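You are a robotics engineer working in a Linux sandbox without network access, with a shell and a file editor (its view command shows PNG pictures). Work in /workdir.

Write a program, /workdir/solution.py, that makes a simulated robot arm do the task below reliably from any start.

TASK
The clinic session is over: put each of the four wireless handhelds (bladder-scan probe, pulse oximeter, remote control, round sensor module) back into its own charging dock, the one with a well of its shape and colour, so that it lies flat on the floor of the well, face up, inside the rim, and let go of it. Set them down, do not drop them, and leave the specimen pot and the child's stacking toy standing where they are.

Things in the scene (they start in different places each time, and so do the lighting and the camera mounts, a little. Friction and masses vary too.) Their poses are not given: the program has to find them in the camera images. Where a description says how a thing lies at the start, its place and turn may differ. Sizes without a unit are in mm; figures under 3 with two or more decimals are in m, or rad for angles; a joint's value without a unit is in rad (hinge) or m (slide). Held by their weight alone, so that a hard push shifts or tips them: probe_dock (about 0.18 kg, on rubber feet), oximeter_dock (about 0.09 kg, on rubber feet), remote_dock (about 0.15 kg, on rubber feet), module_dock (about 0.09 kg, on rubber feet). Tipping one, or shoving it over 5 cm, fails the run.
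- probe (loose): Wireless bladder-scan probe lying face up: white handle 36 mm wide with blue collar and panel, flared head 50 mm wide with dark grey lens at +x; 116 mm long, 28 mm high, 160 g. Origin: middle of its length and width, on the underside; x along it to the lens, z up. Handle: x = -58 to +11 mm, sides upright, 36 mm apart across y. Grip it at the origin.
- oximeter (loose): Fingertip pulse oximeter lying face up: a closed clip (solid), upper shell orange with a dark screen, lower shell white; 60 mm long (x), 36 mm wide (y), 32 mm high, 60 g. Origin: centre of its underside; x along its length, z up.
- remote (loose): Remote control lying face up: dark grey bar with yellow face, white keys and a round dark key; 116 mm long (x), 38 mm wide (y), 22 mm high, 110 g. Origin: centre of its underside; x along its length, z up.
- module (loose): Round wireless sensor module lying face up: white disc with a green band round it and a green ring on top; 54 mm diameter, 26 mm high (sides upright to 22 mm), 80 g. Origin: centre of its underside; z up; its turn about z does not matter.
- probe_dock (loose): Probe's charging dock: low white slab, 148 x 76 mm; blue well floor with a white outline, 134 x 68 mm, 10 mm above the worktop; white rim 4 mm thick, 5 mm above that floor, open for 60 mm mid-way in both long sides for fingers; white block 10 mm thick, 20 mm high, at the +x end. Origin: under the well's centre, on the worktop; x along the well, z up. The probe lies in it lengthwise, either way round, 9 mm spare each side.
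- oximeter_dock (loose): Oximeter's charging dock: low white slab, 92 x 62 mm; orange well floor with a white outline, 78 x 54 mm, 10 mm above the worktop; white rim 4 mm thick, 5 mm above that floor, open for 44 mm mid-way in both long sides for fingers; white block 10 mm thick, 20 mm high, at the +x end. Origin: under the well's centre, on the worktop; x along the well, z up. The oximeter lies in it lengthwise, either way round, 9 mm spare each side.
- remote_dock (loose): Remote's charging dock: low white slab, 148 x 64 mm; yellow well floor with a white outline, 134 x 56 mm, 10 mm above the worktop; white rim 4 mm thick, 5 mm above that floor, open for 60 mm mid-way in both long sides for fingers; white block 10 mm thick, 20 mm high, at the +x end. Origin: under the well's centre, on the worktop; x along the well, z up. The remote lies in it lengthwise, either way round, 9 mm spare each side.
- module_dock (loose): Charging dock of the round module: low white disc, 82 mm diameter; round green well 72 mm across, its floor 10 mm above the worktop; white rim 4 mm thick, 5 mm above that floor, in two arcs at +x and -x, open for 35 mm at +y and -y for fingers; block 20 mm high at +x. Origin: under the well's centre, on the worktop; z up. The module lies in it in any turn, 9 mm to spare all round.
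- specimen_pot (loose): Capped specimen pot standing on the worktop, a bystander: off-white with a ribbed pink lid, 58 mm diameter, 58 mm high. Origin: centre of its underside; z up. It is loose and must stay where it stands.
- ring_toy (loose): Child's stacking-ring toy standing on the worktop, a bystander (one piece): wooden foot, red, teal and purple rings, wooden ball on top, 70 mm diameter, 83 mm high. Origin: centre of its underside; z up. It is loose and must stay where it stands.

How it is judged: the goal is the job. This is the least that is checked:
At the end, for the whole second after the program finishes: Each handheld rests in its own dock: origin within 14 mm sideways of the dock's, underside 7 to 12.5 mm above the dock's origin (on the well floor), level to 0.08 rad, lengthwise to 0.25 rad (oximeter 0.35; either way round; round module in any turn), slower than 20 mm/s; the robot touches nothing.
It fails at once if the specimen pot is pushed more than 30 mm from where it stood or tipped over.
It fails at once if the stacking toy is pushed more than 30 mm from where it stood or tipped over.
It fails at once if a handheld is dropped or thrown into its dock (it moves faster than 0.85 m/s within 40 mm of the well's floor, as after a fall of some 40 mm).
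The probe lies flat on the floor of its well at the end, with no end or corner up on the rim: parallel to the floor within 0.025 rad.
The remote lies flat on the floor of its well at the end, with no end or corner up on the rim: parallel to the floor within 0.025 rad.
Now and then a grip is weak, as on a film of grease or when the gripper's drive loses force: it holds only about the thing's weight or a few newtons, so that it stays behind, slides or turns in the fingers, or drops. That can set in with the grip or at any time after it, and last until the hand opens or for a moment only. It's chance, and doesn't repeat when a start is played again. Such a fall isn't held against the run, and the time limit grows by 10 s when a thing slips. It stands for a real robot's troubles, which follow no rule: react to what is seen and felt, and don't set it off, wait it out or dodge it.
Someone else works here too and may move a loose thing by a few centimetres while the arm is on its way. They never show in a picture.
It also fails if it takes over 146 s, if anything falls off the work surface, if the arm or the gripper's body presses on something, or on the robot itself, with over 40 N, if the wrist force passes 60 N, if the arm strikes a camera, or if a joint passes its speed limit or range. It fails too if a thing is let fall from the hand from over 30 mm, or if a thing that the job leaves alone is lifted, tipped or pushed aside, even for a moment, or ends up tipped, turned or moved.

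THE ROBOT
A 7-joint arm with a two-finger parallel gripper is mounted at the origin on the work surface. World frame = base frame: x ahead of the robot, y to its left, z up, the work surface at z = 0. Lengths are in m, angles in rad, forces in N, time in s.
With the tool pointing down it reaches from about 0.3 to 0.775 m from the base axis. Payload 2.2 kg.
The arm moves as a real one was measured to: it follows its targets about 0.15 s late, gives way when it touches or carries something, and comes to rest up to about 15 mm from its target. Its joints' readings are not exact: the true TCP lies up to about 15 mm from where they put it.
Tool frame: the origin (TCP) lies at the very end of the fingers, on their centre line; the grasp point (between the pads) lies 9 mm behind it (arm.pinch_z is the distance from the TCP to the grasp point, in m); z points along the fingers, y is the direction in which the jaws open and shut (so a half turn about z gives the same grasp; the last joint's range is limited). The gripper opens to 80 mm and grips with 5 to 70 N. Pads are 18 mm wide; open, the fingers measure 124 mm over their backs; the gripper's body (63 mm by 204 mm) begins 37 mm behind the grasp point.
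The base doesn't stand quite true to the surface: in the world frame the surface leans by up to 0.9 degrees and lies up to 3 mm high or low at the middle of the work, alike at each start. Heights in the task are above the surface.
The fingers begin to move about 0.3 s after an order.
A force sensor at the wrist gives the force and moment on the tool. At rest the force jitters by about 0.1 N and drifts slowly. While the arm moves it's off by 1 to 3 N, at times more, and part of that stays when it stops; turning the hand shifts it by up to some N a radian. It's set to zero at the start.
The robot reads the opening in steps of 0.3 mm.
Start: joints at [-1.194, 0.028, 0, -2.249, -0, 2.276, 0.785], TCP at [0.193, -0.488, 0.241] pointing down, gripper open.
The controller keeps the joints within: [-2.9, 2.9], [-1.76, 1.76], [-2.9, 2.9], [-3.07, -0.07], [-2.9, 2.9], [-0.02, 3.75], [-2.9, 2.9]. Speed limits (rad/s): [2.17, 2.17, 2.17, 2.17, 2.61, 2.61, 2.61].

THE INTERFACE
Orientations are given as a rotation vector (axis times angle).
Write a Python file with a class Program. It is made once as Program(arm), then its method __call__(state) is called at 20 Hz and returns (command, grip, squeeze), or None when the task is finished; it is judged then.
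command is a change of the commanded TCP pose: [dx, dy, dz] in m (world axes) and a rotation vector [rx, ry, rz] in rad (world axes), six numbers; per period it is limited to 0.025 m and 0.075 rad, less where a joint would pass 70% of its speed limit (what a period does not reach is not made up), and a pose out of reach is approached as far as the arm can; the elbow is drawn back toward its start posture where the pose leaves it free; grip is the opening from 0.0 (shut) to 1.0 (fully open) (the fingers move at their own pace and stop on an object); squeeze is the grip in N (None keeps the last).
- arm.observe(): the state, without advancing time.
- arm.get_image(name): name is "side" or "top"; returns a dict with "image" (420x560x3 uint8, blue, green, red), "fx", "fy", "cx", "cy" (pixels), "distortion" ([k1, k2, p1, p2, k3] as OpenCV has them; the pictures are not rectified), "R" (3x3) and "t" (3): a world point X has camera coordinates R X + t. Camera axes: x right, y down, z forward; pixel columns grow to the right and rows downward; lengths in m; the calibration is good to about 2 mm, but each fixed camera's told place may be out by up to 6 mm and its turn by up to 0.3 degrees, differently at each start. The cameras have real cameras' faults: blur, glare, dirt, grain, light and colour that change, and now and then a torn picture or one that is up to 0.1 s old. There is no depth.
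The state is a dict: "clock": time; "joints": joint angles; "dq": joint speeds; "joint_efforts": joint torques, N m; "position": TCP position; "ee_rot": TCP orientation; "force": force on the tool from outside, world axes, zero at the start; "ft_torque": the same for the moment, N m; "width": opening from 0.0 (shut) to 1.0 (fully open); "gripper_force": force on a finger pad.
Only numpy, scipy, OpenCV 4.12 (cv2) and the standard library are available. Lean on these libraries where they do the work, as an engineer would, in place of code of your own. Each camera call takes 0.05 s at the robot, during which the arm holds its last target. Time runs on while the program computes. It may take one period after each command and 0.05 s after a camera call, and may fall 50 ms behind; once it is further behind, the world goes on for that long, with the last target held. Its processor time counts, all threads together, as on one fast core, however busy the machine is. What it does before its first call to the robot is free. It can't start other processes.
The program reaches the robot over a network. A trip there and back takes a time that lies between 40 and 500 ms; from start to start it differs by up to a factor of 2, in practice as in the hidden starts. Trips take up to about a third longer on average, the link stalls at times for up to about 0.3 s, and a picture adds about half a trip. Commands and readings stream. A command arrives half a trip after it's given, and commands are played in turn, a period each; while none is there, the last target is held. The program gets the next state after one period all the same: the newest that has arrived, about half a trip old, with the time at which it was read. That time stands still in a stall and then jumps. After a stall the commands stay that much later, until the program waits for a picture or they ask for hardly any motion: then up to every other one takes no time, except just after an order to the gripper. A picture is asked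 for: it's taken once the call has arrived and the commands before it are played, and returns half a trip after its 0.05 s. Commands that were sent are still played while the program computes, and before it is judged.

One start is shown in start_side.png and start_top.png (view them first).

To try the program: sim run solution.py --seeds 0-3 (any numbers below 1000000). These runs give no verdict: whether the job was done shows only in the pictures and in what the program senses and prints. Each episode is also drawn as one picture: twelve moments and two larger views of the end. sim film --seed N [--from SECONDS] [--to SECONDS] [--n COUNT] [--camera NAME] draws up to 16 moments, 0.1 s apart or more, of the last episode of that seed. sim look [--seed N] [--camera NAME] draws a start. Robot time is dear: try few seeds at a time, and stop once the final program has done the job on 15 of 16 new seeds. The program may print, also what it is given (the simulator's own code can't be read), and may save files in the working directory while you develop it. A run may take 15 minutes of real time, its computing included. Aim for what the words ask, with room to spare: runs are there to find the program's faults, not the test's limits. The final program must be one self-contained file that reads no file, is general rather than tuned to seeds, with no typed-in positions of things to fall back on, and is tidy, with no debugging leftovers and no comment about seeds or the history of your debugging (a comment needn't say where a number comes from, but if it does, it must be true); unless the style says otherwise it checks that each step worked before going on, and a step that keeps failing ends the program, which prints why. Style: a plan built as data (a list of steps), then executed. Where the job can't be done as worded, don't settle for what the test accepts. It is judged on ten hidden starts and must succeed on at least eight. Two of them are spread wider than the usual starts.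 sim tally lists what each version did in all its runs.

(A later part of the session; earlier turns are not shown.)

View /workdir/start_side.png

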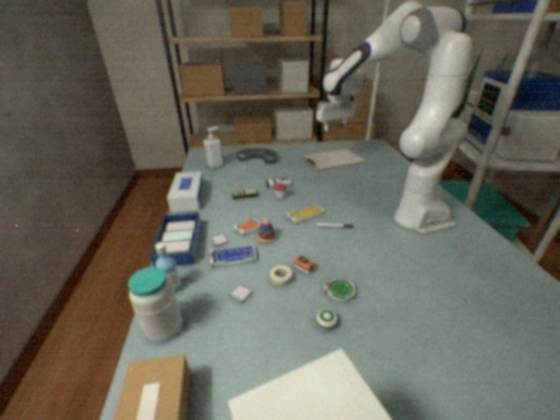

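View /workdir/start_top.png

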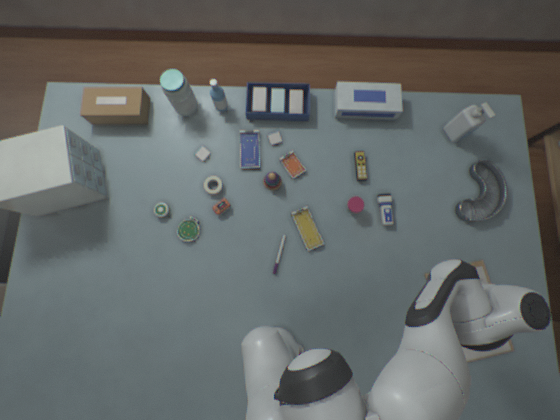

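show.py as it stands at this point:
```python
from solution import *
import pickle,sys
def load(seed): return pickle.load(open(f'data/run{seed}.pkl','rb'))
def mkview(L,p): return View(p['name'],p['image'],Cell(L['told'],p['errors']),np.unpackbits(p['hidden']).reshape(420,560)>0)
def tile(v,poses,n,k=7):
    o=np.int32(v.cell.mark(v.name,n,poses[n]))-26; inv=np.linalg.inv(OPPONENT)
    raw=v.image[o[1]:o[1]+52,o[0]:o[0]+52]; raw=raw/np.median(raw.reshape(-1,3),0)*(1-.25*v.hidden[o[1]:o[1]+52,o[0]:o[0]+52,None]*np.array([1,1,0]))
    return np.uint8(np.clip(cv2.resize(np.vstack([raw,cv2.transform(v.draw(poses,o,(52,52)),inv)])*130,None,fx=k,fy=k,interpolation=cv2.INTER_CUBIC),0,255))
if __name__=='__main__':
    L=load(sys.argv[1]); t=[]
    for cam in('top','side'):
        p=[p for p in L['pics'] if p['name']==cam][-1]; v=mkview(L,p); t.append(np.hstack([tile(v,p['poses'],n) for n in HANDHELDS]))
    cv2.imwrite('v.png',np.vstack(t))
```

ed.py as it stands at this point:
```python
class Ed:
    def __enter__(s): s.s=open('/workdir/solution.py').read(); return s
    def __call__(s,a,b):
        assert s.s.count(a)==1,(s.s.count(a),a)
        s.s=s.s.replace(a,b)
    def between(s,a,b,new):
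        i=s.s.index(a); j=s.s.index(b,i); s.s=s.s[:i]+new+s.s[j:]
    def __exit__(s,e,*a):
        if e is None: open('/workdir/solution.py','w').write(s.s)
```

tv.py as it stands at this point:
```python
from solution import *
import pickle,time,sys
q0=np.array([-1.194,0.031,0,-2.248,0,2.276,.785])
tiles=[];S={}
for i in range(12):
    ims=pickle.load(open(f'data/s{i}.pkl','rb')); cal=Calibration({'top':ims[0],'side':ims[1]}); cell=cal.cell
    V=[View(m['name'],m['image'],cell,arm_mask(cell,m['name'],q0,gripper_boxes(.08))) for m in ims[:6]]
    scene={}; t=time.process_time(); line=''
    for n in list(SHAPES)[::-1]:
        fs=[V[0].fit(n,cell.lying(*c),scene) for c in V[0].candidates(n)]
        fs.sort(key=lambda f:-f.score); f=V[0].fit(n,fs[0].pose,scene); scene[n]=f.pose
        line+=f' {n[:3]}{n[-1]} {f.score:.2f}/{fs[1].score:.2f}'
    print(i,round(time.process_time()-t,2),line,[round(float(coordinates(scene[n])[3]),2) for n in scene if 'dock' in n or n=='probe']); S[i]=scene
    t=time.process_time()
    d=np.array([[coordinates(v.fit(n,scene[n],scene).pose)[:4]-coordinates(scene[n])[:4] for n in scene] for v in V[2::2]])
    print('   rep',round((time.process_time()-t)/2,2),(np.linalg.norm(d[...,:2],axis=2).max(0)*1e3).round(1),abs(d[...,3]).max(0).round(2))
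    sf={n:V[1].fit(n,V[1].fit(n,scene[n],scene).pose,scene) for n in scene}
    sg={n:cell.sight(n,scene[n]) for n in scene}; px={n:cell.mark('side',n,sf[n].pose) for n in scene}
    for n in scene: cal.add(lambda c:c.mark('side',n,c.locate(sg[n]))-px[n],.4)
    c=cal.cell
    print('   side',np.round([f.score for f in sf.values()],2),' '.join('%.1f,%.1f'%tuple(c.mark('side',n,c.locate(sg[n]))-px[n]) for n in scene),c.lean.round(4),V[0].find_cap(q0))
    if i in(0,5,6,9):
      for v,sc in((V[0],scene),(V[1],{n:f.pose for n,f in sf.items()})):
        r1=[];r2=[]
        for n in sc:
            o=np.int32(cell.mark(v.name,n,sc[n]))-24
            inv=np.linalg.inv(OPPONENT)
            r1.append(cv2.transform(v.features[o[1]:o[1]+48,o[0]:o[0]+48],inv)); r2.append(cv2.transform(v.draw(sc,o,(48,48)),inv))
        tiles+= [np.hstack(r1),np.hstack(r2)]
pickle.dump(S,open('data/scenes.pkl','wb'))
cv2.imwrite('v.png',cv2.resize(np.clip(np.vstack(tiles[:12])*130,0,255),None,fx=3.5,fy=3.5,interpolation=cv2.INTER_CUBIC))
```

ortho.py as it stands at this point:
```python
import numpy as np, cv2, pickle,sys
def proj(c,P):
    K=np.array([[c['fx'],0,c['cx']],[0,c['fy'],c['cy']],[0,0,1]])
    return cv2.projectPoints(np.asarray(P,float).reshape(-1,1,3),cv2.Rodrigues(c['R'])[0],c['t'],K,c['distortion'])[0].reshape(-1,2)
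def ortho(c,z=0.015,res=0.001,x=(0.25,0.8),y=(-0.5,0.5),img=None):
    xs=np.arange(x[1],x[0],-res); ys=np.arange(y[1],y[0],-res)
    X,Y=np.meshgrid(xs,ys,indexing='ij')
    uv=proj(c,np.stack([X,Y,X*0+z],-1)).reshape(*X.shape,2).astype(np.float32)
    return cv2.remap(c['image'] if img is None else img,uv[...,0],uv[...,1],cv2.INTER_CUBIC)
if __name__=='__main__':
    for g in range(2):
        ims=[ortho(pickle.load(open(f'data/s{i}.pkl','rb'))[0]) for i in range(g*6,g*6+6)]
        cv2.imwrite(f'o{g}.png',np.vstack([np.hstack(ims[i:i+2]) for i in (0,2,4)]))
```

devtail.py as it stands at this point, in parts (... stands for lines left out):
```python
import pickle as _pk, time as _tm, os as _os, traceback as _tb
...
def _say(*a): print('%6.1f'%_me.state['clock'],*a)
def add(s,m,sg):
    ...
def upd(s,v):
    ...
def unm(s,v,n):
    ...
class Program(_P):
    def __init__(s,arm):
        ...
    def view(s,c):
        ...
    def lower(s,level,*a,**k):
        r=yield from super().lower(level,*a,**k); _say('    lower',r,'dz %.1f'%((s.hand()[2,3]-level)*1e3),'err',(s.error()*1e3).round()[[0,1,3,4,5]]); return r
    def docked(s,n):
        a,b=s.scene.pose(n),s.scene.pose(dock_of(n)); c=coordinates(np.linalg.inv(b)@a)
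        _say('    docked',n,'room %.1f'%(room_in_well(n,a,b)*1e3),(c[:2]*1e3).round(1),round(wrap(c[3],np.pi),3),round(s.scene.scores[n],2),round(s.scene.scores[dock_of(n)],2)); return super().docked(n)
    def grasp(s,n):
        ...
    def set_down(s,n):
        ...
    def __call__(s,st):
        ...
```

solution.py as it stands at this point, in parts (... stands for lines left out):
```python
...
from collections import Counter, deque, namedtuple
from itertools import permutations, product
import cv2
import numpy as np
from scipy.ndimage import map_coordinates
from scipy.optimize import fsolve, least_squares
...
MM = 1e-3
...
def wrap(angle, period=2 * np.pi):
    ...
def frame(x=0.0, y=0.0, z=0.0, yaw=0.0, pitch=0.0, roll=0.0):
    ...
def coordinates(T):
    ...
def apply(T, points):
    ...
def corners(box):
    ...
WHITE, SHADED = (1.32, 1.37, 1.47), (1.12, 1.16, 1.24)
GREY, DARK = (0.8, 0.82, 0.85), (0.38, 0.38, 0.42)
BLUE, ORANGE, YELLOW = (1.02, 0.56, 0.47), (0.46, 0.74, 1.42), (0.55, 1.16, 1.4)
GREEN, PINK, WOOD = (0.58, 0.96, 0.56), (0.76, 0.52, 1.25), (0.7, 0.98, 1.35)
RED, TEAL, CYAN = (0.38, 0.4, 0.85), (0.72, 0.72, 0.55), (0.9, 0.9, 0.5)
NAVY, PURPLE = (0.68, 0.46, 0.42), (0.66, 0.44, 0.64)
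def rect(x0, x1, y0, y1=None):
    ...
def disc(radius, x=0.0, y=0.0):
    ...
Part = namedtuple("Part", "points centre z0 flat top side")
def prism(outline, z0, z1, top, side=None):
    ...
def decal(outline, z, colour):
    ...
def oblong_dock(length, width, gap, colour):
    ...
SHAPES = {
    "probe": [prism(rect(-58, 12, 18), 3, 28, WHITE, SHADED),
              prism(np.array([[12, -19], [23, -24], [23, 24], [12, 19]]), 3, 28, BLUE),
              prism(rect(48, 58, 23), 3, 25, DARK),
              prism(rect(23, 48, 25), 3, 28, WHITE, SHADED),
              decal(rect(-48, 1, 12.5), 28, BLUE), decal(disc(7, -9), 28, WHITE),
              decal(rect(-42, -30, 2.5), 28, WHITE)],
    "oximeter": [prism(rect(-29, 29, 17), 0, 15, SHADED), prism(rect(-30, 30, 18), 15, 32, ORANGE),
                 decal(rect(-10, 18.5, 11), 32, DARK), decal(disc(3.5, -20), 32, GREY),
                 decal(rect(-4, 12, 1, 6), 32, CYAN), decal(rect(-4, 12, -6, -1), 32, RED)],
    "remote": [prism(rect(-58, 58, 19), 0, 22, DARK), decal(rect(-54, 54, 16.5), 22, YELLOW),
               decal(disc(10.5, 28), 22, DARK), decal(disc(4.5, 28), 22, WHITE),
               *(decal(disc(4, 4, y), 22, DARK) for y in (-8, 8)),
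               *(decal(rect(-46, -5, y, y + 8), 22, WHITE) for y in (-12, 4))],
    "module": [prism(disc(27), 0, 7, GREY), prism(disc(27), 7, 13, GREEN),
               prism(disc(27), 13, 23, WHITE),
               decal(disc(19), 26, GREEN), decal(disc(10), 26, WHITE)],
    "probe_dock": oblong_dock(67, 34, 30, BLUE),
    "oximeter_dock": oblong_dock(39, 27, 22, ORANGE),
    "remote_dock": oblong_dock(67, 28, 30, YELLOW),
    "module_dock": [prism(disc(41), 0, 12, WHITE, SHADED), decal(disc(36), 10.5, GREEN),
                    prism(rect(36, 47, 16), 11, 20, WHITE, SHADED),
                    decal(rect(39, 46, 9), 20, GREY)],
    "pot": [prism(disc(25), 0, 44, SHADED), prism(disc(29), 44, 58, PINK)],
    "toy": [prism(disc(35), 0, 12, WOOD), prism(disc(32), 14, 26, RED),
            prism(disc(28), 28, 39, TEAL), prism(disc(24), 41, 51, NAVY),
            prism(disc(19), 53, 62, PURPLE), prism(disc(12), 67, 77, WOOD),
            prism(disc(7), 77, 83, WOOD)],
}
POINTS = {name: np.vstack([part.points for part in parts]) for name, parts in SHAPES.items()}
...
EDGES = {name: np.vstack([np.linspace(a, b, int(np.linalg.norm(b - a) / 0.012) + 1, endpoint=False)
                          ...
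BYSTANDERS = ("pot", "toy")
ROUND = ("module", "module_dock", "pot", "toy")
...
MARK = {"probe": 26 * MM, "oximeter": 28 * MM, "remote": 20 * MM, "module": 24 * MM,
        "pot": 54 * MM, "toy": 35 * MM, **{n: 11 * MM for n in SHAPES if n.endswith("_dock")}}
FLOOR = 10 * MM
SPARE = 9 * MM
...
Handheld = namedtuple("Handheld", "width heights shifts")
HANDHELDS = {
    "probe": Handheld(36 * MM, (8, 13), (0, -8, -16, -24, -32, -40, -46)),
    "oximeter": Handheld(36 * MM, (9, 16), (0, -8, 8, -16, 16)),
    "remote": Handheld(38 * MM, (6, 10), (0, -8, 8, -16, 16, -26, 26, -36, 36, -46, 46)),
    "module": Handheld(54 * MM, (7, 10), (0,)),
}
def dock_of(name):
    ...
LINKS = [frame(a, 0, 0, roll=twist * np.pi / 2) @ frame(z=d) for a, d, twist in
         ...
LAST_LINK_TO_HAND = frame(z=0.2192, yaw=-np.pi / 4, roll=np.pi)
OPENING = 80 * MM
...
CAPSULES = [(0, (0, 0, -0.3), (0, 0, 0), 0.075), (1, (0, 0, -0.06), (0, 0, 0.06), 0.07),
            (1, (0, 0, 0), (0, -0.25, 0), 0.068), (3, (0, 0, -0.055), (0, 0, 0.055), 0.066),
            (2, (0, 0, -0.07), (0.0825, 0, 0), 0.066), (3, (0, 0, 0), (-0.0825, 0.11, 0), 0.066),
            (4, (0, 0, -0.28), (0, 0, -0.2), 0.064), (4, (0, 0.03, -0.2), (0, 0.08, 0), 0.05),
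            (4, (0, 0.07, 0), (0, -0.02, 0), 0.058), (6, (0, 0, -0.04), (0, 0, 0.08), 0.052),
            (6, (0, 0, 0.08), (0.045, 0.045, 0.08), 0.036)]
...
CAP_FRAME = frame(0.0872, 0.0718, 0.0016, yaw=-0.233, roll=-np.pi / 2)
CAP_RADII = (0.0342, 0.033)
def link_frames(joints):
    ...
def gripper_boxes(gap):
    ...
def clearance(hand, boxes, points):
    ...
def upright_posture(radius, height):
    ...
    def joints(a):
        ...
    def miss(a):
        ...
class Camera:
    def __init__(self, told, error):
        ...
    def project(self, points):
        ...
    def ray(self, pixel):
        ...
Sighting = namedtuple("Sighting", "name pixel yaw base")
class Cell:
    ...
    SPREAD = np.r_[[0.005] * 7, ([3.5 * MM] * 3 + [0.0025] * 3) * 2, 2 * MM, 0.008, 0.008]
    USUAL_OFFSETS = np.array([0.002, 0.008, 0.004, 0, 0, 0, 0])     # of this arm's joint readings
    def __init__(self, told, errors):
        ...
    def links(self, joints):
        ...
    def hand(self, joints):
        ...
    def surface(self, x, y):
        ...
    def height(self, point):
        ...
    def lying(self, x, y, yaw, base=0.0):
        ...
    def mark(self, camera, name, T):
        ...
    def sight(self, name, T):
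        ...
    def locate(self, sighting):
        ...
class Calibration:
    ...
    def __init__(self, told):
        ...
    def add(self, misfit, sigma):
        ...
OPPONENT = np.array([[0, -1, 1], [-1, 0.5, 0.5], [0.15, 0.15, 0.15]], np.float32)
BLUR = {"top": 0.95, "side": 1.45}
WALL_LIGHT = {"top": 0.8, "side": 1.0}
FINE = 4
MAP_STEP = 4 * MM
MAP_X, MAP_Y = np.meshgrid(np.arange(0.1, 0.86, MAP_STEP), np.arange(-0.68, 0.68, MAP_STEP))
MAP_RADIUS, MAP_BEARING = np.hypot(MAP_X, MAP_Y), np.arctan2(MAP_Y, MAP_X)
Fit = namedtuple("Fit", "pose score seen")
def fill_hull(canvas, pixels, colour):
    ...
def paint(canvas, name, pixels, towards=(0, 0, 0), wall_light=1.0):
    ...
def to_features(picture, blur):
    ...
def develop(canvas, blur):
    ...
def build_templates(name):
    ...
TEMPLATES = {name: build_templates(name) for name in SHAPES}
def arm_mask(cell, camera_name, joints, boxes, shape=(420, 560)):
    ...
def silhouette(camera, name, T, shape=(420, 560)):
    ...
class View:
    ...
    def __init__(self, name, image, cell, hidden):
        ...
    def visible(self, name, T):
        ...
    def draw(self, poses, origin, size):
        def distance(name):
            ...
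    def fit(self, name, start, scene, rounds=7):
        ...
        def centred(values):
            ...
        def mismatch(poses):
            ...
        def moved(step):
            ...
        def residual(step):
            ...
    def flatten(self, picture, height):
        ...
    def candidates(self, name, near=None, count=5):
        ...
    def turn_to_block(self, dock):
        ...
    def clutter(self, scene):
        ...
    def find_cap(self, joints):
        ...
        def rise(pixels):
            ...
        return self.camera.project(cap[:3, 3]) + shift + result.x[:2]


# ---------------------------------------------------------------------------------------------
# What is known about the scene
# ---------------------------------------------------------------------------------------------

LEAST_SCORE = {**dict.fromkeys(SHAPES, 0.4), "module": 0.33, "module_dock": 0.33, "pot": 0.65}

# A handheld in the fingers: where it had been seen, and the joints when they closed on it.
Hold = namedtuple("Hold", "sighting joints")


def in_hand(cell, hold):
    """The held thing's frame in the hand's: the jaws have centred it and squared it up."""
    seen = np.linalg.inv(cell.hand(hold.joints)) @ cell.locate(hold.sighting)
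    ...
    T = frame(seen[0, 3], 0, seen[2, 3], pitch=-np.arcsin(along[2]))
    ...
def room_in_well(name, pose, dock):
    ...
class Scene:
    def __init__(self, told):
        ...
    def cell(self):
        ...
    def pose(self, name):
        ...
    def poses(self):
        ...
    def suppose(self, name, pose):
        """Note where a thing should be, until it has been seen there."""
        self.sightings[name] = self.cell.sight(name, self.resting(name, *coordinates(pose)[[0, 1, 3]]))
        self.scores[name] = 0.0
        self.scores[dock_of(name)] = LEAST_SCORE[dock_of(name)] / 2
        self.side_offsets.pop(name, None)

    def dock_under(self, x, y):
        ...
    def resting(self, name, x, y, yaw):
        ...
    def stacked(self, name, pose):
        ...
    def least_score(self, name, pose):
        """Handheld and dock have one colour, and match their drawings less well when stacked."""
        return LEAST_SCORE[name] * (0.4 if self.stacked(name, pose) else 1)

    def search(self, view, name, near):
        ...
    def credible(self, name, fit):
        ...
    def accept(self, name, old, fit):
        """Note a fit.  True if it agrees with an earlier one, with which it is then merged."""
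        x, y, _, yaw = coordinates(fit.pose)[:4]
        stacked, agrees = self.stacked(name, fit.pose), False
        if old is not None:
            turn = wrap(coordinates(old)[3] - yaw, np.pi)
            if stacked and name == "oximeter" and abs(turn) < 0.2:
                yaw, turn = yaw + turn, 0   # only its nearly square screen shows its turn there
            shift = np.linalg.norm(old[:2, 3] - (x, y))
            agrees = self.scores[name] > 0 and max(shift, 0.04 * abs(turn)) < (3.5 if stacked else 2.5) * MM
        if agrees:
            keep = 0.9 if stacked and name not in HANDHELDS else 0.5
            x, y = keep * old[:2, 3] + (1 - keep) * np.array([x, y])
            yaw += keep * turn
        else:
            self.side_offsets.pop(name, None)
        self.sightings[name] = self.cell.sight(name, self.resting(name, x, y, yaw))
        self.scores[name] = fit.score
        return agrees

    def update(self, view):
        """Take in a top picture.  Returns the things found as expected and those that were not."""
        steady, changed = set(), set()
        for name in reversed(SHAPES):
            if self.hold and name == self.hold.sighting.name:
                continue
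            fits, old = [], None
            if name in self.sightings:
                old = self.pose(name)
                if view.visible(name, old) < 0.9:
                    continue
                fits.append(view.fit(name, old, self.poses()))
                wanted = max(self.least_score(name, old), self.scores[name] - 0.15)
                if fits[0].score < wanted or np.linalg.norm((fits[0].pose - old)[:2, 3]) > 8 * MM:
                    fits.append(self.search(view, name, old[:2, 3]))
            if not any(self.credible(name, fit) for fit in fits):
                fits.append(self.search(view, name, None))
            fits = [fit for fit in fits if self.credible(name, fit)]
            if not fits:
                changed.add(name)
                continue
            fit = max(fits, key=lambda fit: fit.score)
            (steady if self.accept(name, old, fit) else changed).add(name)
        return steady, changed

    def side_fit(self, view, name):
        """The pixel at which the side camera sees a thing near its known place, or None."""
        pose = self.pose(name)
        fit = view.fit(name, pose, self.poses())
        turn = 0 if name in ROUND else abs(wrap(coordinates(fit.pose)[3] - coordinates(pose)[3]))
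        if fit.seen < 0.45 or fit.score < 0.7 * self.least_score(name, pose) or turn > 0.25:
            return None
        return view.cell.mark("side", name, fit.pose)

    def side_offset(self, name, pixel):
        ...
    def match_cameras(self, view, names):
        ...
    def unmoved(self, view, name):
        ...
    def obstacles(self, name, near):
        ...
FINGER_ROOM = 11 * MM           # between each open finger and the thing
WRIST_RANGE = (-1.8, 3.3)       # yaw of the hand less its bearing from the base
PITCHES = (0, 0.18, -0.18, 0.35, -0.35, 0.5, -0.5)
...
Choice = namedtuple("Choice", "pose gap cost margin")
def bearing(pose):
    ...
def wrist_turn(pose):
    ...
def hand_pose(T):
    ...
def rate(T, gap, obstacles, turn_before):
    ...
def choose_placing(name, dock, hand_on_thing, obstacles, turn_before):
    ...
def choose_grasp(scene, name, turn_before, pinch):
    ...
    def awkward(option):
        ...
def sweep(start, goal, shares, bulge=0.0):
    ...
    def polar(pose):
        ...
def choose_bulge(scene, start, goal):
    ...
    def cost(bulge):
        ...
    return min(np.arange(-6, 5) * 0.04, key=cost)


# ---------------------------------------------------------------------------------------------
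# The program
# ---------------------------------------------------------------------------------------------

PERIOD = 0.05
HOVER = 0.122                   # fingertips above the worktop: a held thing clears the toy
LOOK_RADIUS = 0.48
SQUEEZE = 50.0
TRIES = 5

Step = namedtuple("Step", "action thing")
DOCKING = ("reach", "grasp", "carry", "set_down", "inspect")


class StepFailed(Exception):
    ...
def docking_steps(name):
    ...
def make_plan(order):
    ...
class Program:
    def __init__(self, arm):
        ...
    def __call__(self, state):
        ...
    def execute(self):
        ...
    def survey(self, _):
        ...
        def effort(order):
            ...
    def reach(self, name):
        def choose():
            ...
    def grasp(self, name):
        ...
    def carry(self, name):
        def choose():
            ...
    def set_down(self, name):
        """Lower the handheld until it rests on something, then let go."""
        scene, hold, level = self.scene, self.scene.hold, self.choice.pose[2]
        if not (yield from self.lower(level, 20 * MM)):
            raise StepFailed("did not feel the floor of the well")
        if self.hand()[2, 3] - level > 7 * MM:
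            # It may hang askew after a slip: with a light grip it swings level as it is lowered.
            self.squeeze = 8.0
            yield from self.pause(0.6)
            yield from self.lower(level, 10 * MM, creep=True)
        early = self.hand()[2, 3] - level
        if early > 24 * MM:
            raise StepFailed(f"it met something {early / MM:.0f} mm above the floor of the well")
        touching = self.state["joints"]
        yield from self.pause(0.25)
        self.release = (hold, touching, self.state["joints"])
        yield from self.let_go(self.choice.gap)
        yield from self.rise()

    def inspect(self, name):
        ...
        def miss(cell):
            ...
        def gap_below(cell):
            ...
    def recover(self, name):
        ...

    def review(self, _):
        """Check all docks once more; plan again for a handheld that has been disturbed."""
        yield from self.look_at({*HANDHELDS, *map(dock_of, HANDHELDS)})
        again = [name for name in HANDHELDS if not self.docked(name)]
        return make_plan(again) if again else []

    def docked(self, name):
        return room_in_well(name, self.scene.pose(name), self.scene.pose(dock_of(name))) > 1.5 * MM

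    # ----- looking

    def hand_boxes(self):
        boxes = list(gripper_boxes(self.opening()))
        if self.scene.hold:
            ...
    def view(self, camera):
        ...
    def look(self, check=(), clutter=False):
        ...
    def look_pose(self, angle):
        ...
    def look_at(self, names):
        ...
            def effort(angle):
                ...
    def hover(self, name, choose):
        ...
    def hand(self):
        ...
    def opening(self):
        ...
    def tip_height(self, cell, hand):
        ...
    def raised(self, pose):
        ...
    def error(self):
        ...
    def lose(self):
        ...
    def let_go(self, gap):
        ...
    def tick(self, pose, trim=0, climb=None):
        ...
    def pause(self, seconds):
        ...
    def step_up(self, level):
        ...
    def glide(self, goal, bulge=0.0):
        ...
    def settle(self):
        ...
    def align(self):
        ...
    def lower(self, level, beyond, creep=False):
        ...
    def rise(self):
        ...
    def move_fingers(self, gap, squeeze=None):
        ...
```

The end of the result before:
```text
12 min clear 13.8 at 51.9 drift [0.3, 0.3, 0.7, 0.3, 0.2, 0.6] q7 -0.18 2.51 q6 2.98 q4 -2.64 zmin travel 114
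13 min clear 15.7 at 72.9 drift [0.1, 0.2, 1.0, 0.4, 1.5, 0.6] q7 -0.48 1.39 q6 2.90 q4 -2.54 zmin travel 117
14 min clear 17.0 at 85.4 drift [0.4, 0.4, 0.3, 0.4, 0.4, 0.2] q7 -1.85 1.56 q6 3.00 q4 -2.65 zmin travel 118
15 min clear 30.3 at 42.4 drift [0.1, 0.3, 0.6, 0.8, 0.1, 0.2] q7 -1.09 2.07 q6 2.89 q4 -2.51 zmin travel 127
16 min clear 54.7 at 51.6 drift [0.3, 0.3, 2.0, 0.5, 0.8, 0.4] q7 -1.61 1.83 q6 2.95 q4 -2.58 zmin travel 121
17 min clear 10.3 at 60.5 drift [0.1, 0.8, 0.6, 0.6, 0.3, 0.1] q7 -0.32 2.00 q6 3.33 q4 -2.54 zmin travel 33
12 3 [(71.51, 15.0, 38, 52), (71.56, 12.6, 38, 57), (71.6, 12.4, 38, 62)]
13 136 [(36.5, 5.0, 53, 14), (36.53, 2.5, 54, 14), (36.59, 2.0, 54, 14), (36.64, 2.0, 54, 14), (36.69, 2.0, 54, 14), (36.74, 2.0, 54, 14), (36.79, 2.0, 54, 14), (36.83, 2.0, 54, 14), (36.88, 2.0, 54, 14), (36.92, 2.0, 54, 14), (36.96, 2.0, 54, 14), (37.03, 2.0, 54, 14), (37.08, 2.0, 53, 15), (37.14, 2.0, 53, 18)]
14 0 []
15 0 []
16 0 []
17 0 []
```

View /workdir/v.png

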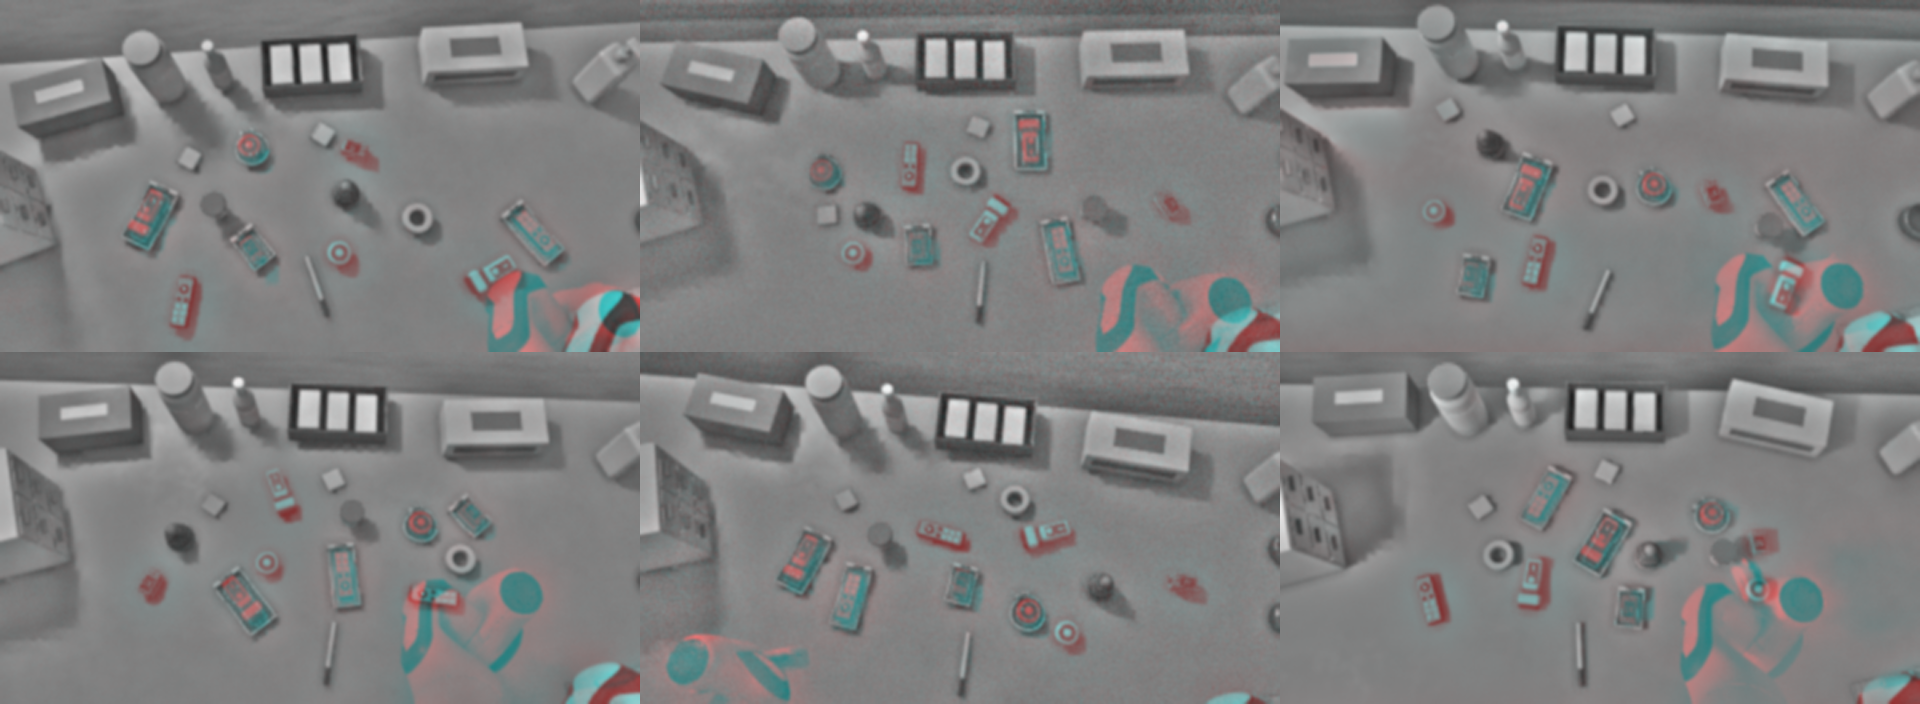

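```bash
cd /workdir; cat > fp.py <<'E'
from show import *
q0=np.array([-1.194,0.031,0,-2.248,0,2.276,.785]); S=pickle.load(open('data/scenes.pkl','rb')); R={n:[] for n in SHAPES}
for i in range(12):
    ims=pickle.load(open(f'data/s{i}.pkl','rb'))
    for n in SHAPES:
        sc=Scene({'top':ims[0],'side':ims[1]}); h=arm_mask(sc.cell,'top',q0,gripper_boxes(.08))|(cv2.dilate(np.uint8(silhouette(sc.cell.cameras['top'],n,S[i][n])),np.ones((9,9)))>0)
        names=list(SHAPES)
        for m in names[names.index(n)+1:]: sc.sightings[m]=sc.cell.sight(m,S[i][m])
        f=sc.search(View('top',ims[0]['image'],sc.cell,h),n,None); R[n].append(round(float(f.score),2) if f.seen>.6 else 0)
for n in R: print(n,R[n])
E
python3 fp.py
cat > inj1.py <<'E'

_Q=Program
class Program(_Q):
    todo=INJ
    def set_down(s,n):
        if n in s.todo:
            d=s.scene.pose(dock_of(n))[:2,:2]@np.array(s.todo.pop(n))*MM; p=s.choice.pose.copy(); p[:2]+=d
            s.choice=s.choice._replace(pose=p); _say('INJECT offset',n); yield from s.glide(s.raised(p))
        yield from super().set_down(n)
E
for a in "15 {'probe':(-14,0),'module':(-12,3)}" "16 {'remote':(0,12),'oximeter':(13,0)}"; do set -- $a; (cat solution.py devtail.py; sed "s/INJ$/$2/" inj1.py) > devi.py; sim run devi.py --seeds $1 | grep -vE "gap_below|touch|cal |drawn|printed|1 run"; mv data/last.pkl data/runi$1.pkl; done
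```

```text
probe [-1.14, -2.37, -1.35, -1.23, -1.79, -0.8, -1.92, -3.25, -1.12, -1.16, -2.59, -4.09]
oximeter [-0.19, -0.12, 0.01, -0.06, -0.3, -0.07, -0.95, -0.98, -0.16, -0.06, -0.71, -0.38]
remote [0.39, -3.33, -2.38, 0.39, 0.41, 0.35, 0.39, 0.41, -2.9, 0.37, 0.4, 0.38]
module [-1.49, 0.07, -0.64, -2.22, -2.09, -2.6, -0.24, -1.79, -3.26, -0.24, -1.3, 0.08]
probe_dock [-0.46, 0.0, -0.33, -0.41, 0.17, -0.36, -0.47, -0.24, -2.3, -3.45, -0.47, 0.01]
oximeter_dock [0.6, 0.58, 0.6, 0.6, 0.59, 0.57, 0.6, 0.61, 0.59, 0.55, 0.61, 0.59]
remote_dock [0.51, 0.48, 0.45, 0.43, 0.48, 0.42, 0.42, 0.39, 0.47, 0.42, 0.44, 0.52]
module_dock [-0.7, -0.32, -0.57, -0.03, -0.37, -0.34, -0.29, -0.32, -0.14, -0.12, -0.23, -0.73]
pot [0.49, 0.48, 0.41, 0.45, 0.46, 0.57, 0.41, 0.52, 0.45, 0.42, 0.5, 0.47]
toy [0.13, 0.11, 0.09, 0.15, 0.07, 0.05, 0.12, 0.12, 0.08, 0.1, 0.14, 0.08]
seed 15: ran (122.57 s, 4.78 s of it while the program computed)
  peaks (forces smoothed over 0.04 s; joint_speed as a share of its limit): {'wrist_N': 11.33, 'joint_speed': 0.58}
       7.3 grasp remote [ 0.45 -0.21] [0. 0. 6.] -0.0 margin 200
      10.8     lower True dz -0.3 err [-1. -0.  0. -0.  8.]
      18.7 set_down remote [ 0.49 -0.01 -0.    0.01] margin 82
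      21.8     lower True dz -0.2 err [-0.  0.  3.  0. -4.]
      25.8     changed [('remote', [2.0, 1.0], 0.37, '')] cpu 0.12
      26.2     miss [1.4 0.4 0.6] -> [0.5 0.1 0.6]
      26.2     docked remote room 5.8 [3.  0.1] 0.013 0.36 0.85
      28.4 grasp module [0.51 0.17] [0. 0. 7.] -0.0 margin 87
      31.7     lower True dz -0.7 err [-0. -0. -2. -1. 12.]
      38.6 INJECT offset module
      38.9 set_down module [ 0.61 -0.18 -0.01  0.  ] margin 31
      41.2     lower True dz 6.2 err [ 3. -1.  1.  2. -9.]
      45.0     changed [('module', [4.0, 2.0], 0.56, '')] cpu 0.10
      45.4     miss [3.8 2.3 0. ] -> [3.1 1.1 0. ]
      45.4     docked module room -2.2 [-9.7  5.6] 0.009 0.57 0.54
    45.4 s: inspect module failed: it does not lie clear of the rim
      46.4     docked module room -2.2 [-9.7  5.7] 0.009 0.56 0.53
      48.4 grasp module [ 0.61 -0.18] [0. 0. 7.] 0.0 margin 31
      50.5     lower False dz 9.6 err [ 1. -0.  0.  1.  2.]
      54.9 set_down module [ 0.62 -0.18  0.    0.  ] margin 31
      57.4     lower True dz 1.9 err [ 2. -1.  2. -2.  1.]
      61.6     changed [('module', [-2.0, 1.0], 0.46, '')] cpu 0.06
      61.9     miss [-2.   0.9  0. ] -> [-1.9  0.5  0. ]
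      61.9     docked module room 5.7 [-2.7  1.9] -0.001 0.5 0.41
      64.7 grasp probe [0.69 0.15] [0. 0. 8.] 0.0 margin 64
      67.2     lower True dz 0.4 err [ 0. -0. -2.  2. -1.]
      73.2 INJECT offset probe
      73.5 set_down probe [ 0.41  0.21 -0.01  0.  ] margin 162
      76.8     lower True dz 2.6 err [-2. -1.  2. -1. -5.]
      80.8     changed [('probe', [2.0, 2.0], 0.82, '')] cpu 0.10
      81.2     miss [2.5 1.4 0.4] -> [2.1 1.1 0.4]
      81.2     docked probe room -0.2 [-8.9 -1.3] 0.012 0.82 0.84
    81.2 s: inspect probe failed: it does not lie clear of the rim
      82.2     docked probe room -0.2 [-8.9 -1.2] 0.011 0.83 0.84
      84.1 grasp probe [0.42 0.21] [ 0. -0.  8.] -0.0 margin 173
      86.2     lower False dz 14.3 err [ 3.  1. -5.  2.  1.]
      90.8 set_down probe [ 0.42  0.22 -0.    0.  ] margin 162
      93.2     lower True dz -0.0 err [-0.  1. -1.  1.  2.]
      97.6     changed [('probe', [-0.0, 0.0], 0.81, '')] cpu 0.07
      97.9     miss [-0.4  0.   0.2] -> [-0.4 -0.   0.2]
      97.9     docked probe room 8.5 [ 0.  -0.4] 0.002 0.8 0.81
     100.8 grasp oximeter [0.46 0.44] [0. 0. 9.] 0.0 margin 68
     103.2     lower True dz -0.2 err [-0.  1.  4. -1. -6.]
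     112.3 set_down oximeter [ 0.64 -0.31  0.    0.  ] margin 200
     115.0     lower True dz 1.0 err [ 0. -0.  1.  1.  1.]
     119.6     changed [('oximeter', [-3.0, 2.0], 0.62, '')] cpu 0.14
     120.0     miss [-2.5  1.6  0. ] -> [-1.4  1.3 -0. ]
     120.0     docked oximeter room 6.2 [-0.9  2.8] 0.002 0.63 0.88
     121.0     docked probe room 8.5 [ 0.2 -0.4] 0.002 0.81 0.82
     121.0     docked oximeter room 6.2 [-0.9  2.7] 0.003 0.62 0.89
     121.0     docked remote room 6.5 [2.2 0.1] 0.018 0.38 0.85
     121.0     docked module room 5.9 [-2.3  2.1] -0.001 0.49 0.41
    121.0 s: all four handhelds are in their docks.
seed 16: ran (127.78 s, 4.5 s of it while the program computed)
  peaks (forces smoothed over 0.04 s; joint_speed as a share of its limit): {'wrist_N': 13.11, 'joint_speed': 0.58}; upsets: ['probe was moved 20 mm at 13.5 s']
       6.0 grasp oximeter [ 0.54 -0.47] [-0.  0.  9.] 0.0 margin 123
       9.3     lower True dz -0.3 err [0. 0. 7. 1. 2.]
      16.9     changed [('probe', [21.0, -4.0], 0.72, '')] cpu 0.25
      17.6 INJECT offset oximeter
      17.9 set_down oximeter [ 0.5   0.04 -0.01  0.  ] margin 81
      20.3     lower True dz 8.7 err [ 1.  0.  4.  5. -6.]
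      21.9     lower False dz 7.5 err [ 1.  1.  6.  5. -2.]
      26.4     changed [('oximeter', [0.0, -1.0], 0.65, '')] cpu 0.09
      26.9     miss [ 0.9 -0.3 -0. ] -> [ 0.4 -0.4  0. ]
      26.9     docked oximeter room -2.4 [11.2 -1.5] -0.007 0.66 0.87
    26.9 s: inspect oximeter failed: it does not lie clear of the rim
      27.9     docked oximeter room -2.6 [11.5 -1.5] -0.006 0.71 0.88
      30.1 grasp oximeter [0.5  0.04] [ 0. -0.  9.] 0.0 margin 79
      32.1     lower False dz 15.3 err [ 2. -0. -3. -4.  8.]
      36.8 set_down oximeter [0.49 0.04 0.   0.  ] margin 81
      39.5     lower True dz -0.1 err [-0.  0. -1.  6.  4.]
      43.5     changed [('oximeter', [3.0, -1.0], 0.51, '')] cpu 0.10
      43.9     miss [ 3.  -0.7 -0. ] -> [ 3.  -0.6  0. ]
      43.9     docked oximeter room 5.6 [ 3.3 -0.7] -0.004 0.5 0.86
      47.0 grasp module [ 0.4  -0.21] [ 0. -0.  7.] 0.0 margin 58
      49.7     lower True dz -1.2 err [-1. -0. -4.  4.  2.]
      55.4 set_down module [ 0.44 -0.12 -0.01  0.  ] margin 55
      58.4     lower True dz 0.1 err [  0.   0.   3.   3. -10.]
      62.5     changed [('module', [2.0, -1.0], 0.35, '')] cpu 0.05
      62.8     miss [ 1.9 -0.4  0. ] -> [ 1.9 -0.1  0. ]
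      62.8     docked module room 6.1 [ 2.3 -1.7] 0.01 0.38 0.4
      65.5 grasp probe [ 0.65 -0.15] [-0.  0.  8.] 0.0 margin 58
      68.5     lower True dz -0.5 err [-0.  1.  6.  1. -9.]
      77.1 set_down probe [ 0.51  0.41  0.01 -0.  ] margin 77
      79.8     lower True dz 1.5 err [-0. -0. -3.  1.  0.]
      84.2     changed [('probe', [1.0, -1.0], 0.66, '')] cpu 0.16
      84.7     miss [ 0.6 -1.1 -1.7] -> [ 0.7 -0.8 -1.7]
      84.7     docked probe room 7.3 [ 1.2 -0.6] -0.031 0.67 0.64
      89.1 grasp remote [0.61 0.1 ] [-0.  0.  6.] -0.0 margin 68
      92.4     lower True dz -0.7 err [-1. -1. -1.  3.  1.]
     100.4 INJECT offset remote
     100.7 set_down remote [ 0.44  0.3  -0.01 -0.  ] margin 90
     103.3     lower True dz 5.6 err [-1. -0. -2. -9. -1.]
     107.4     changed [('remote', [-1.0, -2.0], 0.52, '')] cpu 0.18
     107.9     miss [-0.5 -2.1  0.9] -> [-0.1 -1.8  0.8]
     107.9     docked remote room -2.3 [ 0.5 10.4] 0.016 0.5 0.82
    107.9 s: inspect remote failed: it does not lie clear of the rim
     108.9     docked remote room -2.0 [ 0.2 10.3] 0.012 0.52 0.82
     111.2 grasp remote [0.44 0.3 ] [0. 0. 6.] 0.0 margin 89
     113.3     lower False dz 13.8 err [ 2.  1.  1.  0. -7.]
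     118.0 set_down remote [ 0.44  0.29 -0.   -0.  ] margin 89
     120.5     lower True dz -0.2 err [-0. -0. -1.  2.  1.]
     124.7     changed [('remote', [0.0, -1.0], 0.48, '')] cpu 0.15
     125.2     miss [ 0.3 -0.7  0.1] -> [ 0.3 -0.6  0.1]
     125.2     docked remote room 8.2 [ 0.7 -0.4] 0.003 0.45 0.77
     126.2     docked probe room 7.2 [ 1.  -0.3] -0.045 0.69 0.64
     126.2     docked oximeter room 5.9 [ 3.  -1.3] -0.007 0.55 0.88
     126.2     docked remote room 8.1 [ 0.8 -0.4] 0.004 0.43 0.77
     126.2     docked module room 6.1 [ 2.7 -1.1] 0.01 0.38 0.39
    126.2 s: all four handhelds are in their docks.
```

```bash
cd /workdir; python3 - <<'E'
from ed import Ed
with Ed() as r:
    r.between('LEAST_SCORE = {','# A handheld in the fingers','''# Scores that tell a thing from all else in the picture.
LEAST_SCORE = {"probe": 0.42, "oximeter": 0.5, "remote": 0.55, "module": 0.28, "probe_dock": 0.5,
               "oximeter_dock": 0.72, "remote_dock": 0.68, "module_dock": 0.4, "pot": 0.72, "toy": 0.4}
# A handheld and its dock have one colour, so stacked they match their drawings less well.
STACKED_SCORE = 0.14

''')
    r('''        """Handheld and dock have one colour, and match their drawings less well when stacked."""
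        return LEAST_SCORE[name] * (0.4 if self.stacked(name, pose) else 1)''','''        """The score that a fit must reach; less is asked where the thing is known to be."""
        if self.stacked(name, pose):
            return STACKED_SCORE
        known = name in self.sightings and np.linalg.norm((self.pose(name) - pose)[:2, 3]) < 5 * MM
        return LEAST_SCORE[name] * (0.7 if known else 1)''')
    r('''        self.scores[dock_of(name)] = LEAST_SCORE[dock_of(name)] / 2
''','''        self.scores[dock_of(name)] = STACKED_SCORE
''')
    r('''wanted = max(self.least_score(name, old), self.scores[name] - 0.15)
                if fits[0].score < wanted or np.linalg.norm((fits[0].pose - old)[:2, 3]) > 8 * MM:''','''if (not self.credible(name, fits[0]) or fits[0].score < self.scores[name] - 0.15
                        or np.linalg.norm((fits[0].pose - old)[:2, 3]) > 8 * MM):''')
    r('''            agrees = self.scores[name] > 0 and max(shift, 0.04 * abs(turn)) < (3.5 if stacked else 2.5) * MM
''','''            tolerance = 2.5 if not stacked else 3.5 if name in HANDHELDS else 5
            agrees = self.scores[name] > 0 and max(shift, 0.04 * abs(turn)) < tolerance * MM
''')
    r('''        turn = 0 if name in ROUND else abs(wrap(coordinates(fit.pose)[3] - coordinates(pose)[3]))
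        if fit.seen < 0.45 or fit.score < 0.7 * self.least_score(name, pose) or turn > 0.25:''','''        swing = abs(wrap(coordinates(fit.pose)[3] - coordinates(pose)[3])) * POINTS[name][:, 0].max()
        if fit.seen < 0.45 or fit.score < 0.9 * self.least_score(name, pose) or swing > 14 * MM:''')
    r('self.lower(level, 10 * MM, creep=True)','self.lower(level, 16 * MM, creep=True)')
    r('''    def docked(self, name):
        return room_in_well(name, self.scene.pose(name), self.scene.pose(dock_of(name))) > 1.5 * MM
''','''    def docked(self, name, room=2 * MM):
        """Whether a handheld lies inside its rim: with room to spare, while time allows a redo."""
        rooms = {other: room_in_well(other, self.scene.pose(other), self.scene.pose(dock_of(other)))
                 for other in HANDHELDS}
        to_do = sum(rooms[other] < 0 for other in HANDHELDS if other != name)
        hurried = self.state["clock"] + (to_do + 1) * DOCKING_TIME > TIME_LIMIT
        return rooms[name] > (0 if hurried else room)
''')
    r('if not self.docked(name)]','if not self.docked(name, room=MM)]')
    r('PERIOD = 0.05\n','PERIOD = 0.05\nTIME_LIMIT = 146.0\nDOCKING_TIME = 22.0             # about what one handheld takes\n')
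E
sed -i 's/def docked(s,n):/def docked(s,n,**k):/; s/super().docked(n)/super().docked(n,**k)/' devtail.py
cat > inj2.py <<'E'

_Q=Program
class Program(_Q):
    todo=INJ
    t0=None
    def carry(s,n):
        if n in s.todo: s.t0=s.state['clock']+s.todo.pop(n)
        yield from super().carry(n)
    def __call__(s,st):
        r=super().__call__(st)
        if r and s.t0 and s.t0<st['clock']<s.t0+.15: return r[0],.8,r[2]
        return r
E
for a in "14 {'probe':1.6,'oximeter':1.5}" "15 {'remote':1.8,'module':1.0}"; do set -- $a; (cat solution.py devtail.py; sed "s/INJ$/$2/" inj2.py) > devi.py; sim run devi.py --seeds $1 | grep -vE "gap_below|touch|cal |printed|1 run"; mv data/last.pkl data/runj$1.pkl; done
```

```text
seed 14: ran (98.82 s, 42.17 s of it while the program computed)
  peaks (forces smoothed over 0.04 s; joint_speed as a share of its limit): {'wrist_N': 8.13, 'joint_speed': 0.34}
       6.2 grasp probe [ 0.36 -0.4 ] [0. 0. 8.] -0.0 margin 42
       9.6     lower True dz 0.7 err [ 0.  1.  3. -3. -7.]
    15.6 s: carry probe failed: it slipped out of the fingers
      19.0     changed [('probe', [0.0, 0.0], 0.0, 'LOST')] cpu 1.37
      20.2     changed [('probe', [0.0, 0.0], 0.0, 'LOST')] cpu 1.06
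      21.1     changed [('probe', [0.0, 0.0], 0.0, 'LOST')] cpu 1.45
      23.9     changed [('probe', [0.0, 0.0], 0.0, 'LOST')] cpu 1.36
      24.9     changed [('probe', [0.0, 0.0], 0.0, 'LOST')] cpu 1.39
      26.1     changed [('probe', [0.0, 0.0], 0.0, 'LOST')] cpu 1.53
      30.0     changed [('probe', [0.0, 0.0], 0.0, 'LOST')] cpu 1.16
      30.9     changed [('probe', [0.0, 0.0], 0.0, 'LOST')] cpu 1.54
      32.1     changed [('probe', [0.0, 0.0], 0.0, 'LOST')] cpu 1.08
      37.0     changed [('probe', [0.0, 0.0], 0.0, 'LOST')] cpu 1.36
      38.1     changed [('probe', [0.0, 0.0], 0.0, 'LOST')] cpu 1.52
      39.3     changed [('probe', [0.0, 0.0], 0.0, 'LOST')] cpu 0.94
    39.3 s: recover probe failed: cannot see probe
      40.8     changed [('probe', [0.0, 0.0], 0.0, 'LOST')] cpu 1.33
      42.3     changed [('probe', [0.0, 0.0], 0.0, 'LOST')] cpu 1.48
      43.8     changed [('probe', [0.0, 0.0], 0.0, 'LOST')] cpu 1.21
      46.5     changed [('probe', [0.0, 0.0], 0.0, 'LOST')] cpu 1.02
      47.4     changed [('probe', [0.0, 0.0], 0.0, 'LOST')] cpu 1.00
      48.3     changed [('probe', [0.0, 0.0], 0.0, 'LOST')] cpu 1.42
      51.2     changed [('probe', [0.0, 0.0], 0.0, 'LOST')] cpu 1.12
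      52.1     changed [('probe', [0.0, 0.0], 0.0, 'LOST')] cpu 1.54
      53.3     changed [('probe', [0.0, 0.0], 0.0, 'LOST')] cpu 1.33
      56.0     changed [('probe', [0.0, 0.0], 0.0, 'LOST')] cpu 1.37
      57.0     changed [('probe', [0.0, 0.0], 0.0, 'LOST')] cpu 1.56
      58.3     changed [('probe', [0.0, 0.0], 0.0, 'LOST')] cpu 1.38
    58.3 s: recover probe failed: cannot see probe
      60.3     changed [('probe', [0.0, 0.0], 0.0, 'LOST')] cpu 1.39
      61.7     changed [('probe', [0.0, 0.0], 0.0, 'LOST')] cpu 1.40
      62.8     changed [('probe', [0.0, 0.0], 0.0, 'LOST')] cpu 1.47
      65.5     changed [('probe', [0.0, 0.0], 0.0, 'LOST')] cpu 1.52
      66.7     changed [('probe', [0.0, 0.0], 0.0, 'LOST')] cpu 1.50
      67.8     changed [('probe', [0.0, 0.0], 0.0, 'LOST')] cpu 1.54
      70.5     changed [('probe', [0.0, 0.0], 0.0, 'LOST')] cpu 1.13
      71.5     changed [('probe', [0.0, 0.0], 0.0, 'LOST')] cpu 1.46
      72.5     changed [('probe', [0.0, 0.0], 0.0, 'LOST')] cpu 1.43
      75.2     changed [('probe', [0.0, 0.0], 0.0, 'LOST')] cpu 1.32
      76.2     changed [('probe', [0.0, 0.0], 0.0, 'LOST')] cpu 1.37
      77.3     changed [('probe', [0.0, 0.0], 0.0, 'LOST')] cpu 1.56
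    77.3 s: recover probe failed: cannot see probe
      79.2     changed [('probe', [0.0, 0.0], 0.0, 'LOST')] cpu 1.42
      80.4     changed [('probe', [0.0, 0.0], 0.0, 'LOST')] cpu 1.27
      81.8     changed [('probe', [0.0, 0.0], 0.0, 'LOST')] cpu 1.22
      84.9     changed [('probe', [0.0, 0.0], 0.0, 'LOST')] cpu 1.41
      86.0     changed [('probe', [0.0, 0.0], 0.0, 'LOST')] cpu 0.98
      86.8     changed [('probe', [0.0, 0.0], 0.0, 'LOST')] cpu 1.30
      89.5     changed [('probe', [0.0, 0.0], 0.0, 'LOST')] cpu 1.50
      90.9     changed [('probe', [0.0, 0.0], 0.0, 'LOST')] cpu 0.96
      91.8     changed [('probe', [0.0, 0.0], 0.0, 'LOST')] cpu 1.04
      94.4     changed [('probe', [0.0, 0.0], 0.0, 'LOST')] cpu 1.46
      95.6     changed [('probe', [0.0, 0.0], 0.0, 'LOST')] cpu 1.32
      96.8     changed [('probe', [0.0, 0.0], 0.0, 'LOST')] cpu 1.29
    96.8 s: recover probe failed: cannot see probe
    Giving up: recover probe keeps failing.
seed 14 drawn, picture: /workdir/pics/film_33_14.png
seed 15: ran (92.09 s, 11.62 s of it while the program computed)
  peaks (forces smoothed over 0.04 s; joint_speed as a share of its limit): {'wrist_N': 10.11, 'joint_speed': 0.54}
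       7.0 grasp remote [ 0.45 -0.21] [ 0. -0.  6.] 0.0 margin 200
      10.5     lower True dz -0.2 err [-0. -0. -0. -0.  7.]
    17.0 s: carry remote failed: it slipped out of the fingers
      20.2     changed [('remote', [4.0, -0.0], 0.28, '')] cpu 0.10
      20.5     docked remote room -0.2 [ 8.5 -3.1] -0.038 0.23 0.84
      22.4 grasp remote [ 0.5  -0.01] [0. 0. 6.] 0.0 margin 74
      24.6     lower False dz 15.1 err [ 1. -1. -4. -6.  8.]
      29.2 set_down remote [ 0.49 -0.01  0.    0.  ] margin 80
      31.6     lower True dz -0.1 err [-0.  0.  1.  3. -2.]
      35.9     changed [('remote', [1.0, 1.0], 0.33, '')] cpu 0.11
      36.5     miss [ 1.4  0.8 -0.7] -> [ 1.5  0.5 -0.6]
      36.5     docked remote room 7.5 [1.4 0.8] -0.008 0.35 0.84
      38.6 grasp module [0.51 0.17] [ 0. -0.  7.] -0.0 margin 87
      41.1     lower True dz -0.8 err [ 0.  0. -1.  1.  1.]
    46.6 s: carry module failed: it slipped out of the fingers
      48.5     changed [('module', [0.0, 0.0], 0.0, 'LOST')] cpu 0.21
      49.0     changed [('module', [0.0, 0.0], 0.0, 'LOST')] cpu 0.28
      49.5     changed [('module', [0.0, 0.0], 0.0, 'LOST')] cpu 0.24
      51.4     changed [('module', [0.0, 0.0], 0.0, 'LOST')] cpu 0.19
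      51.7     changed [('module', [0.0, 0.0], 0.0, 'LOST')] cpu 0.38
      52.2     changed [('module', [0.0, 0.0], 0.0, 'LOST')] cpu 0.37
      54.1     changed [('module', [0.0, 0.0], 0.0, 'LOST')] cpu 0.32
      54.5     changed [('module', [0.0, 0.0], 0.0, 'LOST')] cpu 0.31
      55.0     changed [('module', [0.0, 0.0], 0.0, 'LOST')] cpu 0.30
      59.6     changed [('module', [0.0, 0.0], 0.0, 'LOST')] cpu 0.27
      60.1     changed [('module', [0.0, 0.0], 0.0, 'LOST')] cpu 0.25
      60.4     changed [('module', [0.0, 0.0], 0.0, 'LOST')] cpu 0.28
    60.4 s: recover module failed: cannot see module
      61.5     changed [('module', [0.0, 0.0], 0.0, 'LOST')] cpu 0.27
      61.9     changed [('module', [0.0, 0.0], 0.0, 'LOST')] cpu 0.25
      62.3     changed [('module', [0.0, 0.0], 0.0, 'LOST')] cpu 0.24
      64.2     changed [('module', [0.0, 0.0], 0.0, 'LOST')] cpu 0.26
      64.7     changed [('module', [0.0, 0.0], 0.0, 'LOST')] cpu 0.18
      65.1     changed [('module', [0.0, 0.0], 0.0, 'LOST')] cpu 0.27
      67.0     changed [('module', [0.0, 0.0], 0.0, 'LOST')] cpu 0.24
      67.4     changed [('module', [0.0, 0.0], 0.0, 'LOST')] cpu 0.26
      67.8     changed [('module', [0.0, 0.0], 0.0, 'LOST')] cpu 0.17
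      69.8     changed [('module', [0.0, 0.0], 0.0, 'LOST')] cpu 0.24
      70.2     changed [('module', [0.0, 0.0], 0.0, 'LOST')] cpu 0.29
      70.7     changed [('module', [0.0, 0.0], 0.0, 'LOST')] cpu 0.31
    70.7 s: recover module failed: cannot see module
      71.7     changed [('module', [0.0, 0.0], 0.0, 'LOST')] cpu 0.24
      72.1     changed [('module', [0.0, 0.0], 0.0, 'LOST')] cpu 0.29
      72.5     changed [('module', [0.0, 0.0], 0.0, 'LOST')] cpu 0.18
      74.3     changed [('module', [0.0, 0.0], 0.0, 'LOST')] cpu 0.30
      74.7     changed [('module', [0.0, 0.0], 0.0, 'LOST')] cpu 0.17
      75.0     changed [('module', [0.0, 0.0], 0.0, 'LOST')] cpu 0.30
      76.9     changed [('module', [0.0, 0.0], 0.0, 'LOST')] cpu 0.20
      77.3     changed [('module', [0.0, 0.0], 0.0, 'LOST')] cpu 0.27
      77.7     changed [('module', [0.0, 0.0], 0.0, 'LOST')] cpu 0.19
      79.7     changed [('module', [0.0, 0.0], 0.0, 'LOST')] cpu 0.16
      80.1     changed [('module', [0.0, 0.0], 0.0, 'LOST')] cpu 0.31
      80.5     changed [('module', [0.0, 0.0], 0.0, 'LOST')] cpu 0.25
    80.5 s: recover module failed: cannot see module
      81.5     changed [('module', [0.0, 0.0], 0.0, 'LOST')] cpu 0.18
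      81.9     changed [('module', [0.0, 0.0], 0.0, 'LOST')] cpu 0.19
      82.3     changed [('module', [0.0, 0.0], 0.0, 'LOST')] cpu 0.33
      84.3     changed [('module', [0.0, 0.0], 0.0, 'LOST')] cpu 0.35
      84.8     changed [('module', [0.0, 0.0], 0.0, 'LOST')] cpu 0.19
      85.2     changed [('module', [0.0, 0.0], 0.0, 'LOST')] cpu 0.23
      87.0     changed [('module', [0.0, 0.0], 0.0, 'LOST')] cpu 0.19
      87.4     changed [('module', [0.0, 0.0], 0.0, 'LOST')] cpu 0.19
      87.8     changed [('module', [0.0, 0.0], 0.0, 'LOST')] cpu 0.18
      89.6     changed [('module', [0.0, 0.0], 0.0, 'LOST')] cpu 0.24
      90.0     changed [('module', [0.0, 0.0], 0.0, 'LOST')] cpu 0.32
      90.5     changed [('module', [0.0, 0.0], 0.0, 'LOST')] cpu 0.28
    90.5 s: recover module failed: cannot see module
    Giving up: recover module keeps failing.
seed 15 drawn, picture: /workdir/pics/film_34_15.png
```

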